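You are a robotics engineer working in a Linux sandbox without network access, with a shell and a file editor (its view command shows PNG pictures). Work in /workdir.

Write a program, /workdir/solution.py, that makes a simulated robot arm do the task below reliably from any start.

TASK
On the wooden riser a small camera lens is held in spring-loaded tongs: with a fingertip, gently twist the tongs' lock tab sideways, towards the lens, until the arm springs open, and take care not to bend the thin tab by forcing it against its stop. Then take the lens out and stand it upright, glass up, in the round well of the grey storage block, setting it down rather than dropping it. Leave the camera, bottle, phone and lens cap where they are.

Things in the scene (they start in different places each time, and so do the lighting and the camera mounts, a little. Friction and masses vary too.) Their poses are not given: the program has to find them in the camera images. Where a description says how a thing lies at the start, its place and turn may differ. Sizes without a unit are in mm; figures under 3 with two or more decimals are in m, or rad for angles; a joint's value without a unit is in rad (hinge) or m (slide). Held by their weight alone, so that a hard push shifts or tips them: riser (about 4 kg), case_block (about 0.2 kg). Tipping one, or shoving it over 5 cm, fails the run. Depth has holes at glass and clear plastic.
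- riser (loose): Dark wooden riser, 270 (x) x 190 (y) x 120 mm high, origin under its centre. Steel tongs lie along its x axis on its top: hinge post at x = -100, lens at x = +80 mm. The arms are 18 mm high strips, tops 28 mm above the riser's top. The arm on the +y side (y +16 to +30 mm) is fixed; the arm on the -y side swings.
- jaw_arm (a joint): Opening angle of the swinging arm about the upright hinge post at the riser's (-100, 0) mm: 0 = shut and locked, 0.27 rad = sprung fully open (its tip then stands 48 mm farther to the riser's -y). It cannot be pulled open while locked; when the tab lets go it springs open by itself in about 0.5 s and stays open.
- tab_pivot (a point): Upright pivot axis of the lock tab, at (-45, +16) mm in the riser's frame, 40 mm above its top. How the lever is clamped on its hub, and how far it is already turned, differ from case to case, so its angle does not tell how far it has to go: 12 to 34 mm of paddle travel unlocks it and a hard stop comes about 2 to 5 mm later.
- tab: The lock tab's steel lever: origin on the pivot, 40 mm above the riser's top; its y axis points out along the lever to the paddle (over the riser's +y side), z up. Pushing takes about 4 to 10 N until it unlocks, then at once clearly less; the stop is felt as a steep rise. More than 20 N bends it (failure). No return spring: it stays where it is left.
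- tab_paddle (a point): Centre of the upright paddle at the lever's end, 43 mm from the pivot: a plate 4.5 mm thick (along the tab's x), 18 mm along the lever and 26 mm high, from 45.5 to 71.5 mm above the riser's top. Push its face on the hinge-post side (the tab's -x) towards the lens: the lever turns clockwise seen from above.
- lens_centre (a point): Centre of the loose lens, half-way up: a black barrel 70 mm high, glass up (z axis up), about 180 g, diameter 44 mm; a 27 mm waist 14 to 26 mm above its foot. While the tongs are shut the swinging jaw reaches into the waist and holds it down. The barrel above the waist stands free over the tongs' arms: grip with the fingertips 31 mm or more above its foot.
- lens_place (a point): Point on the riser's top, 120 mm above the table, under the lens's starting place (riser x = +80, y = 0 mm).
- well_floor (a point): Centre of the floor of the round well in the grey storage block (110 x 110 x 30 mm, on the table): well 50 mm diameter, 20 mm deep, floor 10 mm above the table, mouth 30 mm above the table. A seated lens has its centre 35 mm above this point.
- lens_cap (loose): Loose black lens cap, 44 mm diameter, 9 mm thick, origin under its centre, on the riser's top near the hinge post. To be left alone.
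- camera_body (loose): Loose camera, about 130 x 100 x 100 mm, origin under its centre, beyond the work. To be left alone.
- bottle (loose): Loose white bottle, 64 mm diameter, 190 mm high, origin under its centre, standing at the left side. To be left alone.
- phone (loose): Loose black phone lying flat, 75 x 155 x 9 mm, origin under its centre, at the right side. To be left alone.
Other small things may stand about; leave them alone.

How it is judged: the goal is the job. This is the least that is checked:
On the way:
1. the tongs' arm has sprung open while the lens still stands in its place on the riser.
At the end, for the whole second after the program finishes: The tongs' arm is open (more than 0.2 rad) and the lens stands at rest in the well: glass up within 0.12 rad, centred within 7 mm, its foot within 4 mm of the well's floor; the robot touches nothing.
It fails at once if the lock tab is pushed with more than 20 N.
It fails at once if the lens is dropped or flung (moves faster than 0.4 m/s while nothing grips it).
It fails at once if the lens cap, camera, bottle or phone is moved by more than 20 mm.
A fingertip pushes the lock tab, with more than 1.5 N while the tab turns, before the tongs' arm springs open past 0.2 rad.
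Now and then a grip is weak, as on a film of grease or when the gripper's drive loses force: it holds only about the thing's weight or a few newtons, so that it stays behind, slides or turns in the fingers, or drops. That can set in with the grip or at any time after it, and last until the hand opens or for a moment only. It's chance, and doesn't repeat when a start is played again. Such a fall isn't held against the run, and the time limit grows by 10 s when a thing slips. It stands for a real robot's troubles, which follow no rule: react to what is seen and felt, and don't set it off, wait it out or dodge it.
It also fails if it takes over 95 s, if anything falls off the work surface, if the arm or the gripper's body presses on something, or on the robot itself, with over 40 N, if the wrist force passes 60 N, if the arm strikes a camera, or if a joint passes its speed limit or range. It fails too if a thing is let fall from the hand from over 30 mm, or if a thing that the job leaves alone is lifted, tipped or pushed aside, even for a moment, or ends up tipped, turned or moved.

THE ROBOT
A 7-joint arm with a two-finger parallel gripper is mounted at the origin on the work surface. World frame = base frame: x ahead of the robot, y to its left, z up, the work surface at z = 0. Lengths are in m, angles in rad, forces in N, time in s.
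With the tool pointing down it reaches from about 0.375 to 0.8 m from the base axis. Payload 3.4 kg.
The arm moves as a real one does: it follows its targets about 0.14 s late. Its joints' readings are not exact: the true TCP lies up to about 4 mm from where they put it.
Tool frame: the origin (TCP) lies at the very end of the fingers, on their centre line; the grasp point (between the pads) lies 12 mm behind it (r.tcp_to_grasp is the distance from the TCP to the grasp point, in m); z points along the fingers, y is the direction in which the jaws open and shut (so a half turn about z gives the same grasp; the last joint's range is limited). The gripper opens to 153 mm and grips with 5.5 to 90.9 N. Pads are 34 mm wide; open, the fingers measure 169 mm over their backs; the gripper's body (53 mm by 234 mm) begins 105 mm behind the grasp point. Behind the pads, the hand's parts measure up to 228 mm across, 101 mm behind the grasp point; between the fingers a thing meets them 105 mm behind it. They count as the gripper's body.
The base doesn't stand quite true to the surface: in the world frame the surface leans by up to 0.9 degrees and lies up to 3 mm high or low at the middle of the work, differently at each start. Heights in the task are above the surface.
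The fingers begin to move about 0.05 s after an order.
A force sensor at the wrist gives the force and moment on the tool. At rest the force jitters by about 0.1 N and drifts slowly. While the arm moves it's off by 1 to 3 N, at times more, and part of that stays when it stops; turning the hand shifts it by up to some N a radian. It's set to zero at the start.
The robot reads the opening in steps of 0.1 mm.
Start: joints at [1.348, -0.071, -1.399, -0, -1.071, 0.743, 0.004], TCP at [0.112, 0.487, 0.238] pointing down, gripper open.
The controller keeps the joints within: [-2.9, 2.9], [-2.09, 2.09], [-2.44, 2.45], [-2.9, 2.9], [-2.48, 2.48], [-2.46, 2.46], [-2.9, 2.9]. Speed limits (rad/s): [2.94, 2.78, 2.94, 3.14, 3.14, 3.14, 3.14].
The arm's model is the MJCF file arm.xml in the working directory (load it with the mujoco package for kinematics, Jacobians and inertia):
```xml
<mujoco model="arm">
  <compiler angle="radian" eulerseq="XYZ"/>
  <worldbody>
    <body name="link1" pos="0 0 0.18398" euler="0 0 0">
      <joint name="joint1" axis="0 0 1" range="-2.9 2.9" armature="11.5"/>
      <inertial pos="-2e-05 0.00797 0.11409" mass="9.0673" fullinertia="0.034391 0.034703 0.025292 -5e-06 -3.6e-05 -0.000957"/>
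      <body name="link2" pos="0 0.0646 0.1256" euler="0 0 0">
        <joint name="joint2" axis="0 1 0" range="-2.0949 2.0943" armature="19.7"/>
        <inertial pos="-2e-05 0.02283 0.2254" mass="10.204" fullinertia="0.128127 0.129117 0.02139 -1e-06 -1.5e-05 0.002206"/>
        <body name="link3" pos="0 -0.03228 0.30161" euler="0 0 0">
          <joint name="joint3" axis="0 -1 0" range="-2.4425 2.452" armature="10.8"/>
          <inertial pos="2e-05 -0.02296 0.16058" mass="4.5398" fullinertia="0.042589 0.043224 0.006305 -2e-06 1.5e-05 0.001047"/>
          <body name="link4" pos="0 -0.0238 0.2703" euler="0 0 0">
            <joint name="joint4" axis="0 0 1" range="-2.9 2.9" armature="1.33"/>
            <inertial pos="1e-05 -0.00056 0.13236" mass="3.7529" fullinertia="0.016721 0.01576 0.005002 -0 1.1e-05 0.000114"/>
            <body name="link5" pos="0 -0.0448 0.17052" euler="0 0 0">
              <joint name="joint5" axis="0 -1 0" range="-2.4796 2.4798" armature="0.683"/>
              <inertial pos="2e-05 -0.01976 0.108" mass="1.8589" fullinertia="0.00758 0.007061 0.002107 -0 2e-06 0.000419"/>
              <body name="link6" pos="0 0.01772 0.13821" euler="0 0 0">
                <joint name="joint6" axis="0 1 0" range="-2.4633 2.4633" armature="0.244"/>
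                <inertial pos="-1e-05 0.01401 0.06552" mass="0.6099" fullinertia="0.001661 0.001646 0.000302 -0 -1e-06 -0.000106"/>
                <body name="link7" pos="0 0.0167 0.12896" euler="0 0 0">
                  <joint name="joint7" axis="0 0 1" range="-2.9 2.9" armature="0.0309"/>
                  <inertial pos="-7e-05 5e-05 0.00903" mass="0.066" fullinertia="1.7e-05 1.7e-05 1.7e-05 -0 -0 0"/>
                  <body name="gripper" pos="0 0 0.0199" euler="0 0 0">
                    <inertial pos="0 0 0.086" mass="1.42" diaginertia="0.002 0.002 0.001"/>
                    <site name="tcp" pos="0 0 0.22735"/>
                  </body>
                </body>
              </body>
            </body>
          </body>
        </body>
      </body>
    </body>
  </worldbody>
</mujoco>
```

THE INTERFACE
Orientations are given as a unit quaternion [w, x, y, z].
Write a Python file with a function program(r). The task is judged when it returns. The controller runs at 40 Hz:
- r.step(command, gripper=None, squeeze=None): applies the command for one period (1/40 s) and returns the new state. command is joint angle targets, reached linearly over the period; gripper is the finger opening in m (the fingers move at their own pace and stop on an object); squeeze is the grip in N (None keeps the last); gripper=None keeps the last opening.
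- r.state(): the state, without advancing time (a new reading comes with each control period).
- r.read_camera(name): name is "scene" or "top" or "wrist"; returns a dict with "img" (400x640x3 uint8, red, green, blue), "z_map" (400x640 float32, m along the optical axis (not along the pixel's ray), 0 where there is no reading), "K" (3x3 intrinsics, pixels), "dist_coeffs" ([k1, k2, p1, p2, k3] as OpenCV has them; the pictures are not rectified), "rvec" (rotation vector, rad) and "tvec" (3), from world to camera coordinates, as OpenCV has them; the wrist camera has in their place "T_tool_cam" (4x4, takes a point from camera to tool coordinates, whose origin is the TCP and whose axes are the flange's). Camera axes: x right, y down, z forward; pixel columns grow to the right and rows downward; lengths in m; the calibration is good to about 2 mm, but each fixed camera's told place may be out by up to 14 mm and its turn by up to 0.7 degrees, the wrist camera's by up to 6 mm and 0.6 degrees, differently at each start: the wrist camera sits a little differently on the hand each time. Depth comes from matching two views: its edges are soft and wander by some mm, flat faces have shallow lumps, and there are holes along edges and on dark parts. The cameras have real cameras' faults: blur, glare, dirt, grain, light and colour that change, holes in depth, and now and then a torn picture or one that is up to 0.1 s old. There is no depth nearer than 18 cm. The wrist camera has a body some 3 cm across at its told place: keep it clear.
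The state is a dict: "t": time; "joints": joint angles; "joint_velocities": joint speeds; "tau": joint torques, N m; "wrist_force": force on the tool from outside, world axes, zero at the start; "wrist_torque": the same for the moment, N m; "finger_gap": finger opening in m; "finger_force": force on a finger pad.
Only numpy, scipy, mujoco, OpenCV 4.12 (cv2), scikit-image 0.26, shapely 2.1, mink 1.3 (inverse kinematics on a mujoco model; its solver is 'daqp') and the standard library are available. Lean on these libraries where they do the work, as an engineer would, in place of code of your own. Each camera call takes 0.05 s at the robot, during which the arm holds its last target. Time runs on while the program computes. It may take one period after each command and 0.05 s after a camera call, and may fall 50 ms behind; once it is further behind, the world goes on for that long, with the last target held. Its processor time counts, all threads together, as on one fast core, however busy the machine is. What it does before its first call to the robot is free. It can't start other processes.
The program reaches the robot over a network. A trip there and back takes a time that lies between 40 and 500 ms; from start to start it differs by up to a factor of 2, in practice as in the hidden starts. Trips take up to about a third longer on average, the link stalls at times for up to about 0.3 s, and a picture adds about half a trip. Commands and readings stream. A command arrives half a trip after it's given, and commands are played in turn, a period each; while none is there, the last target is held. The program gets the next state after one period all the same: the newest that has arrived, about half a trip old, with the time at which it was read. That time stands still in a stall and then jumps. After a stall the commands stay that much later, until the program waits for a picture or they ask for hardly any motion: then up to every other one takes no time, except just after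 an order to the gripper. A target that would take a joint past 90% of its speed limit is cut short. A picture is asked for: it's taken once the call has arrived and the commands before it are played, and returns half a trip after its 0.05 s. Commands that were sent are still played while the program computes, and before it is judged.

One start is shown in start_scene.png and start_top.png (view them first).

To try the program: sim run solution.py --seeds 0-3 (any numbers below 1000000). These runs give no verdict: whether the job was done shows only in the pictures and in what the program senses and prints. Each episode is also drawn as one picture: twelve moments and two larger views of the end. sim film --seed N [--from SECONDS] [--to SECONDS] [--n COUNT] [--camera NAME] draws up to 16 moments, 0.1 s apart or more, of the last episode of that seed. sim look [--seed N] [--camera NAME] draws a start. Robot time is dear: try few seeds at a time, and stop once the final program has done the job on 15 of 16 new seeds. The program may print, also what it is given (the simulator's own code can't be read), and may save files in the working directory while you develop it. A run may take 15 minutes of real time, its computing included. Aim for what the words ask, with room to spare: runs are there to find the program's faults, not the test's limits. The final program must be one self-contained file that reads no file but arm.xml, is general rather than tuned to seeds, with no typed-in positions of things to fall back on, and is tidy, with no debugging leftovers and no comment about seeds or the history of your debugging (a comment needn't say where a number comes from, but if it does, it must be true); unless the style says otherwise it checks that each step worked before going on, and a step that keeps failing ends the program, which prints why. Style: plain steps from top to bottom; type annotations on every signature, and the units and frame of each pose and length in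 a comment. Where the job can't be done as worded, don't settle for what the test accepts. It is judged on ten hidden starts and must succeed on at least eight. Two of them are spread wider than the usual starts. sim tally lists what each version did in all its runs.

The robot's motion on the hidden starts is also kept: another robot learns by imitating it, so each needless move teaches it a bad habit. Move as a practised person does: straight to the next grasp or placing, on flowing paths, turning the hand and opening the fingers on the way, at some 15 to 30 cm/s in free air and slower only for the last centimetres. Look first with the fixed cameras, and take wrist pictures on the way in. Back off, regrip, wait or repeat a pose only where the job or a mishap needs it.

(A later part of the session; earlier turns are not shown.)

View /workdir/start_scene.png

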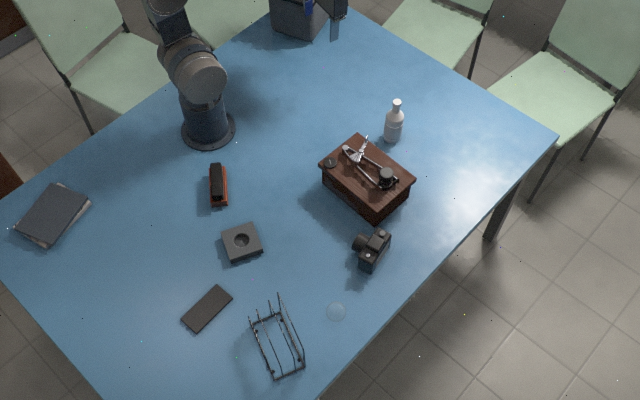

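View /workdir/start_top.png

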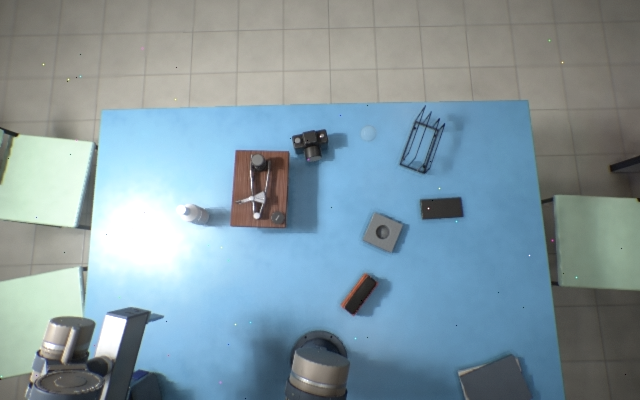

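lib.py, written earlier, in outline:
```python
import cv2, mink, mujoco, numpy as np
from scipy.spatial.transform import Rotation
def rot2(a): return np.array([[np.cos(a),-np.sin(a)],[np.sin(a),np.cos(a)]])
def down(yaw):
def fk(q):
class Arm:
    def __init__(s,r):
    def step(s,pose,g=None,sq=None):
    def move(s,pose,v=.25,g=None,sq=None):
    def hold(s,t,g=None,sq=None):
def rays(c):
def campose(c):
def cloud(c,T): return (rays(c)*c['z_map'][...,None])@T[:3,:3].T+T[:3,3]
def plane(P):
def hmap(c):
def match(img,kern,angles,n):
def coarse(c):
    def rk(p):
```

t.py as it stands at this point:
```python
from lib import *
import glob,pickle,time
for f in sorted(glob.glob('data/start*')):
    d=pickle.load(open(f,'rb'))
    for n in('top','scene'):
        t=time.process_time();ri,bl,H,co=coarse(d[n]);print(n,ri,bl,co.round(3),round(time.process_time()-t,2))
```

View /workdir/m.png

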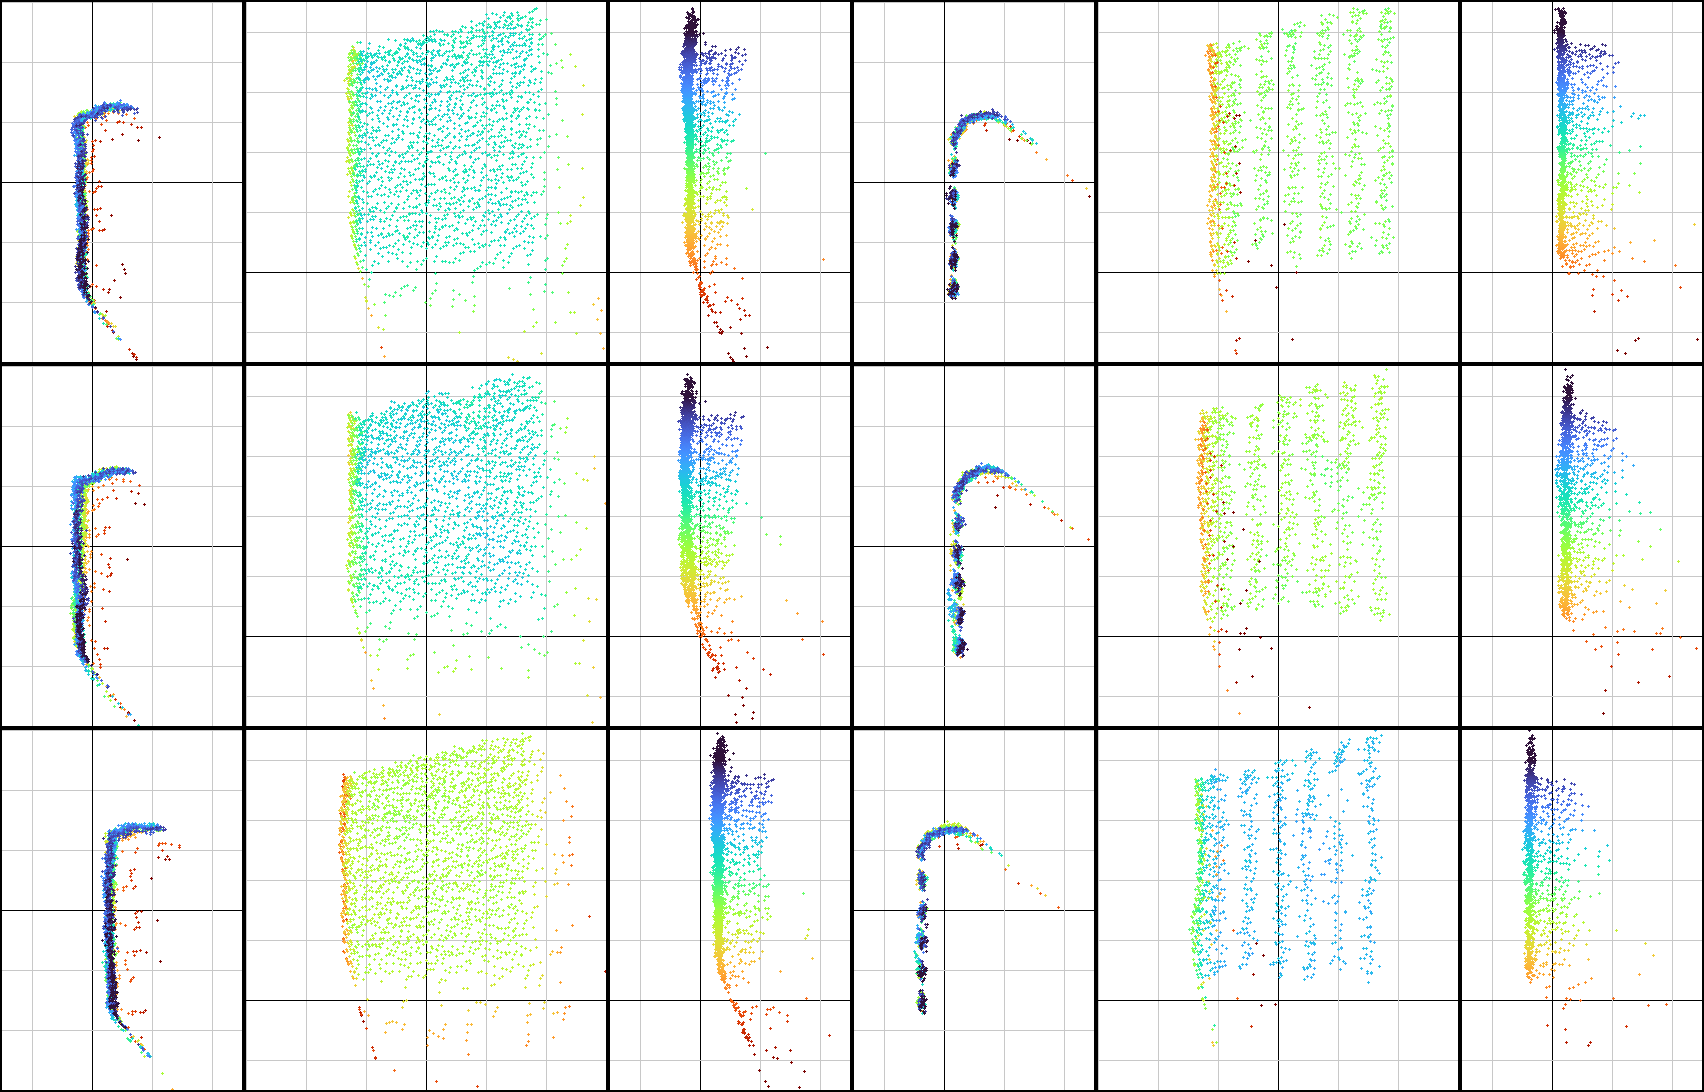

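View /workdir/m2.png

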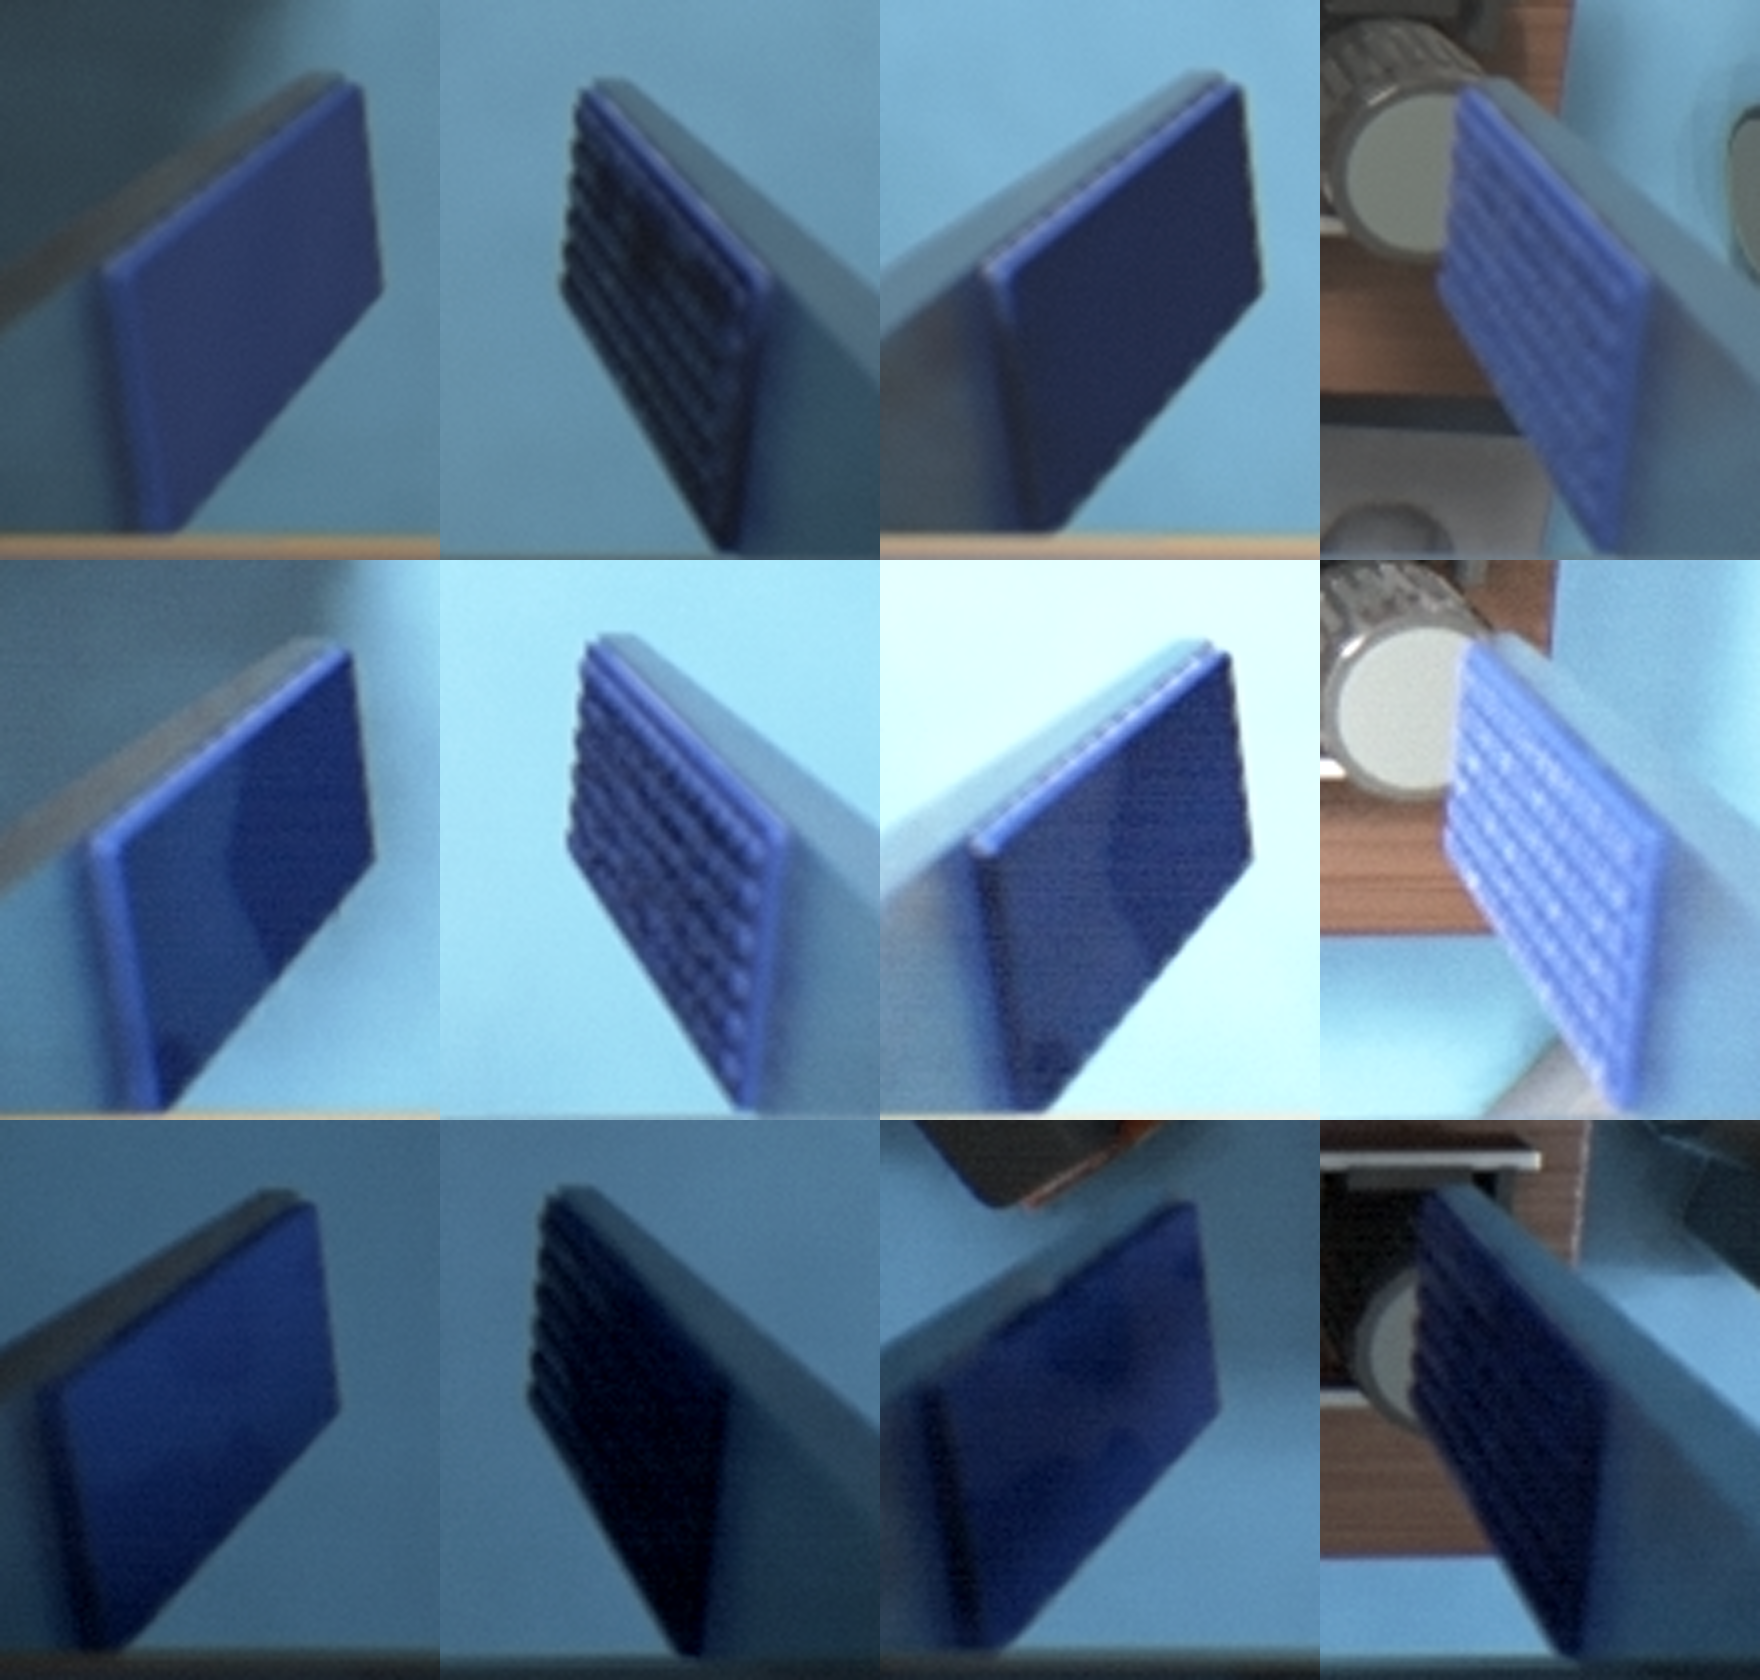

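```bash
cd /workdir; cat >> lib.py <<'E'
from scipy.optimize import least_squares
def cam_shift(c,gap):
    P=cloud(c,c['T_tool_cam'])[c['z_map']>0];P=P[(P[:,2]<.01)&(abs(P[:,0])<.03)]
    ys=[];xs=[];zs=[]
    for sg in(1,-1):
        p=P[abs(sg*P[:,1]-gap/2-.002)<.012];b=p[p[:,2]<-.012]
        x0=np.percentile(b[:,0],5);face=b[(b[:,0]>x0+.005)&(b[:,0]<x0+.027)]
        if len(face)<20: ys.append(np.nan);xs.append(x0);zs.append(np.nan);continue
        y=np.median(face[:,1]);ys.append(y-sg*gap/2);xs.append(x0)
        f=p[(abs(p[:,1]-y)<.0015)&(p[:,0]>x0+.005)&(p[:,0]<x0+.027)&(p[:,2]>-.025)];zs.append(np.percentile(f[:,2],95))
        xs.append(np.percentile(b[abs(b[:,1]-y)<.0015,0],98))
    return np.array(xs),np.array(ys),np.array(zs)
def box(p,hx,hy): return np.maximum(abs(p[:,0])-hx,abs(p[:,1])-hy)
def fit(ins,out,sd,x0):
    x=np.array(x0,float)
    for band,sc in((.03,.004),(.006,.001)):
        loc=lambda p,x:sd((p-x[:2])@rot2(x[2]))
        a=ins[abs(loc(ins,x))<band];b=out[abs(loc(out,x))<band];a=a[::len(a)//1500+1];b=b[::len(b)//1500+1]
        f=lambda x:np.maximum(0,np.r_[loc(a,x),-loc(b,x)]+.0015)
        x=least_squares(f,x,loss='soft_l1',f_scale=sc,x_scale=[1,1,10],max_nfev=30).x
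    return x,(f(x)>.003).mean()
def riser(c,T,x0,z0):
    P=cloud(c,T)[c['z_map']>0];L=(P[:,:2]-x0[:2])@rot2(x0[2]);k=box(L,.135,.095)
    co=plane(P[(k<-.01)&(abs(P[:,2]-z0)<.025)])
    for _ in range(2):
        h=P[:,2]-P[:,:2]@co[:2]-co[2];m=(k<0)&(abs(h)<.003);co=np.linalg.lstsq(np.c_[P[m,:2],np.ones(m.sum())],P[m,2],rcond=None)[0]
    h=P[:,2]-P[:,:2]@co[:2]-co[2];o=T[:3,3];ho=o[2]-o[:2]@co[:2]-co[2]
    Q=o[:2]+(P[:,:2]-o[:2])*(ho/(ho-h))[:,None]
    x,e=fit(Q[abs(h)<.003],Q[h<-.012],lambda p:box(p,.135,.095),x0)
    L=(P[:,:2]-x[:2])@rot2(x[2]);d=L-[-.045,.016];r=np.hypot(*d.T)
    k=(h>.056)&(h<.078)&(r>.028)&(r<.06)&(d[:,1]>0)
    return x,e,co,np.median(np.arctan2(d[k,1],d[k,0])),k.sum(),np.c_[L,h]
def calib(c):
    xs,ys,zs=cam_shift(c,c['st']['finger_gap']);X=c['T_tool_cam'].copy();X[:3,3]-=[(xs[0]+xs[1])/2,ys.mean(),zs[0]+.001];return X
E
cat > t.py <<'E'
from lib import *
import glob,pickle,time
np.set_printoptions(precision=2,suppress=True,linewidth=200)
for f in sorted(glob.glob('data/start*')):
    d=pickle.load(open(f,'rb'));print([a*1e3 for a in cam_shift(d['wrist'],.1529)])
D=[pickle.load(open(f,'rb')) for f in sorted(glob.glob('data/p1*'))];rows=[]
for d in D:
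    print()
    for c in d['w']:print([a*1e3 for a in cam_shift(c,c['st']['finger_gap'])])
    X=calib(d['w'][1]);row=[]
    for i in(1,2,4):
        c=d['w'][i];t=time.process_time();x,e,co,a,n,L=riser(c,fk(c['st']['joints'])@X,np.r_[d['ri'][1],d['ri'][2]],.12)
        print(x*1e3,e,co*1e3,1e3*(co@np.r_[x[:2],1]),np.degrees(a),n,time.process_time()-t)
        im=np.zeros((440,620,3),np.uint8);L=L[np.argsort(L[:,2])];L=L[(abs(L[:,0])<.154)&(abs(L[:,1])<.109)&(L[:,2]<.085)]
        col=cv2.applyColorMap(np.clip((L[:,2]+.01)/.09*255,0,255).astype(np.uint8)[:,None],cv2.COLORMAP_TURBO)[:,0]
        for p,cc in zip(L,col):cv2.circle(im,(int(310+p[0]*2e3),int(220-p[1]*2e3)),1,cc.tolist(),-1)
        cv2.rectangle(im,(40,30),(580,410),(255,255,255));cv2.circle(im,(470,220),44,(255,255,255));cv2.line(im,(220,188),(int(220+104*np.cos(a)),int(188-104*np.sin(a))),(255,255,255));row.append(im)
    rows.append(np.hstack(row))
cv2.imwrite('m.png',np.vstack(rows))
E
python t.py
```

View /workdir/m.png

```text
[array([-16.13,  14.61, -15.98,  14.16]), array([-0.74, -0.87]), array([-6.95, -6.5 ])]
[array([-12.18,  18.76, -11.09,  18.8 ]), array([-1.82, -1.8 ]), array([-2.69, -3.46])]
[array([-13.74,  17.07, -13.68,  16.33]), array([3.03, 3.72]), array([-5.57, -5.13])]
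[array([-12.5 ,  18.18, -12.52,  17.27]), array([-2.26, -2.54]), array([-5.8 , -4.71])]
[array([-15.72,  15.26, -15.63,  14.57]), array([-2.47, -2.33]), array([-8.41, -8.51])]
[array([-16.71,  14.55, -17.58,  13.24]), array([-0.33, -1.02]), array([0.44, 1.67])]
[array([-21.11,   9.8 , -19.61,  10.17]), array([-2.68, -2.05]), array([-2.38, -3.58])]
[array([-15.27,  15.16, -16.11,  13.94]), array([0.47, 0.92]), array([-5.41, -5.83])]

[array([-12.41,  18.22, -11.43,  18.87]), array([-1.73, -1.78]), array([-2.59, -3.68])]
[array([-12.51,  18.45, -11.12,  18.83]), array([-1.79, -1.68]), array([-3.1 , -3.65])]
[array([-12.25,  19.2 , -12.24]), array([-1.74,   nan]), array([1.09,  nan])]
[array([-11.89,  20.13, -11.88]), array([-1.84,   nan]), array([4.3, nan])]
[array([-12.43,  19.08, -12.22]), array([-1.64,   nan]), array([-1.3,  nan])]
[array([-12.33,  19.5 , -11.82]), array([-1.58,   nan]), array([-3.43,   nan])]
[ 540.63  155.69 -507.89] 0.009141494435612083 [ 11.8   10.45 109.8 ] 117.80559777711078 119.32297815212166 172 0.10677834999999991
[ 539.98  155.58 -507.77] 0.0 [  9.48   7.96 111.41] 117.76344036071802 119.75233776277796 270 0.10668566299999993
[ 541.74  154.78 -497.76] 0.009860312243221035 [ 12.48  10.34 108.85] 117.20687732755445 118.71581729463543 531 0.1062005909999999

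[array([-12.52,  17.92, -12.84,  17.63]), array([-2.3 , -2.56]), array([-6.42, -4.68])]
[array([-12.45,  18.22, -12.78,  17.62]), array([-2.34, -2.35]), array([-6.61, -5.2 ])]
[array([-12.84,  18.91, -13.13]), array([-2.18,   nan]), array([-2.13,   nan])]
[array([-13.16,  19.98, -12.85]), array([-2.3,  nan]), array([-4.85,   nan])]
[array([-12.22,  18.76, -12.96]), array([-2.22,   nan]), array([-4.49,   nan])]
[array([-12.81,  17.66, -12.9 ]), array([-2.41,   nan]), array([-6.98,   nan])]
[ 533.64  133.03 -633.63] 0.013785394932935917 [ -3.13  14.53 118.5 ] 118.75621669700675 90.13249560204777 155 0.10094124499999957
[ 533.6   132.4  -626.66] 0.0 [ -5.37  11.6  120.2 ] 118.86466835058835 90.37673175981686 202 0.10726857599999962
[ 534.18  131.08 -624.01] 0.0038299502106472617 [ -3.02  12.83 119.53] 119.59884256410535 89.93458336031044 514 0.10402772100000002

[array([-13.79,  16.99, -13.32,  16.17]), array([3.05, 3.6 ]), array([-5.15, -5.68])]
[array([-13.7 ,  16.99, -13.46,  16.24]), array([2.95, 3.68]), array([-5.45, -5.37])]
[array([-13.56,  17.73, -14.45]), array([3.24,  nan]), array([-3.9,  nan])]
[array([-14.11,  18.05, -13.94]), array([3.39,  nan]), array([-1.26,   nan])]
[array([-13.73,  17.64, -13.8 ]), array([2.91,  nan]), array([-5.39,   nan])]
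[array([-13.65,  17.7 , -14.01]), array([3.01,  nan]), array([-5.53,   nan])]
[ 530.85 -108.44  312.2 ] 0.013605442176870748 [ -4.97  -5.5  119.6 ] 117.56058789936044 94.95650264410456 155 0.10464724900000011
[ 530.39 -108.11  315.32] 0.0004361098996947231 [ -4.98  -7.58 119.49] 117.66874782487734 95.11881947583494 198 0.09963995699999995
[ 531.55 -107.82  309.89] 0.00847457627118644 [ -5.12  -5.54 119.43] 117.30878644735812 96.2058559808944 477 0.11668630300000071
```

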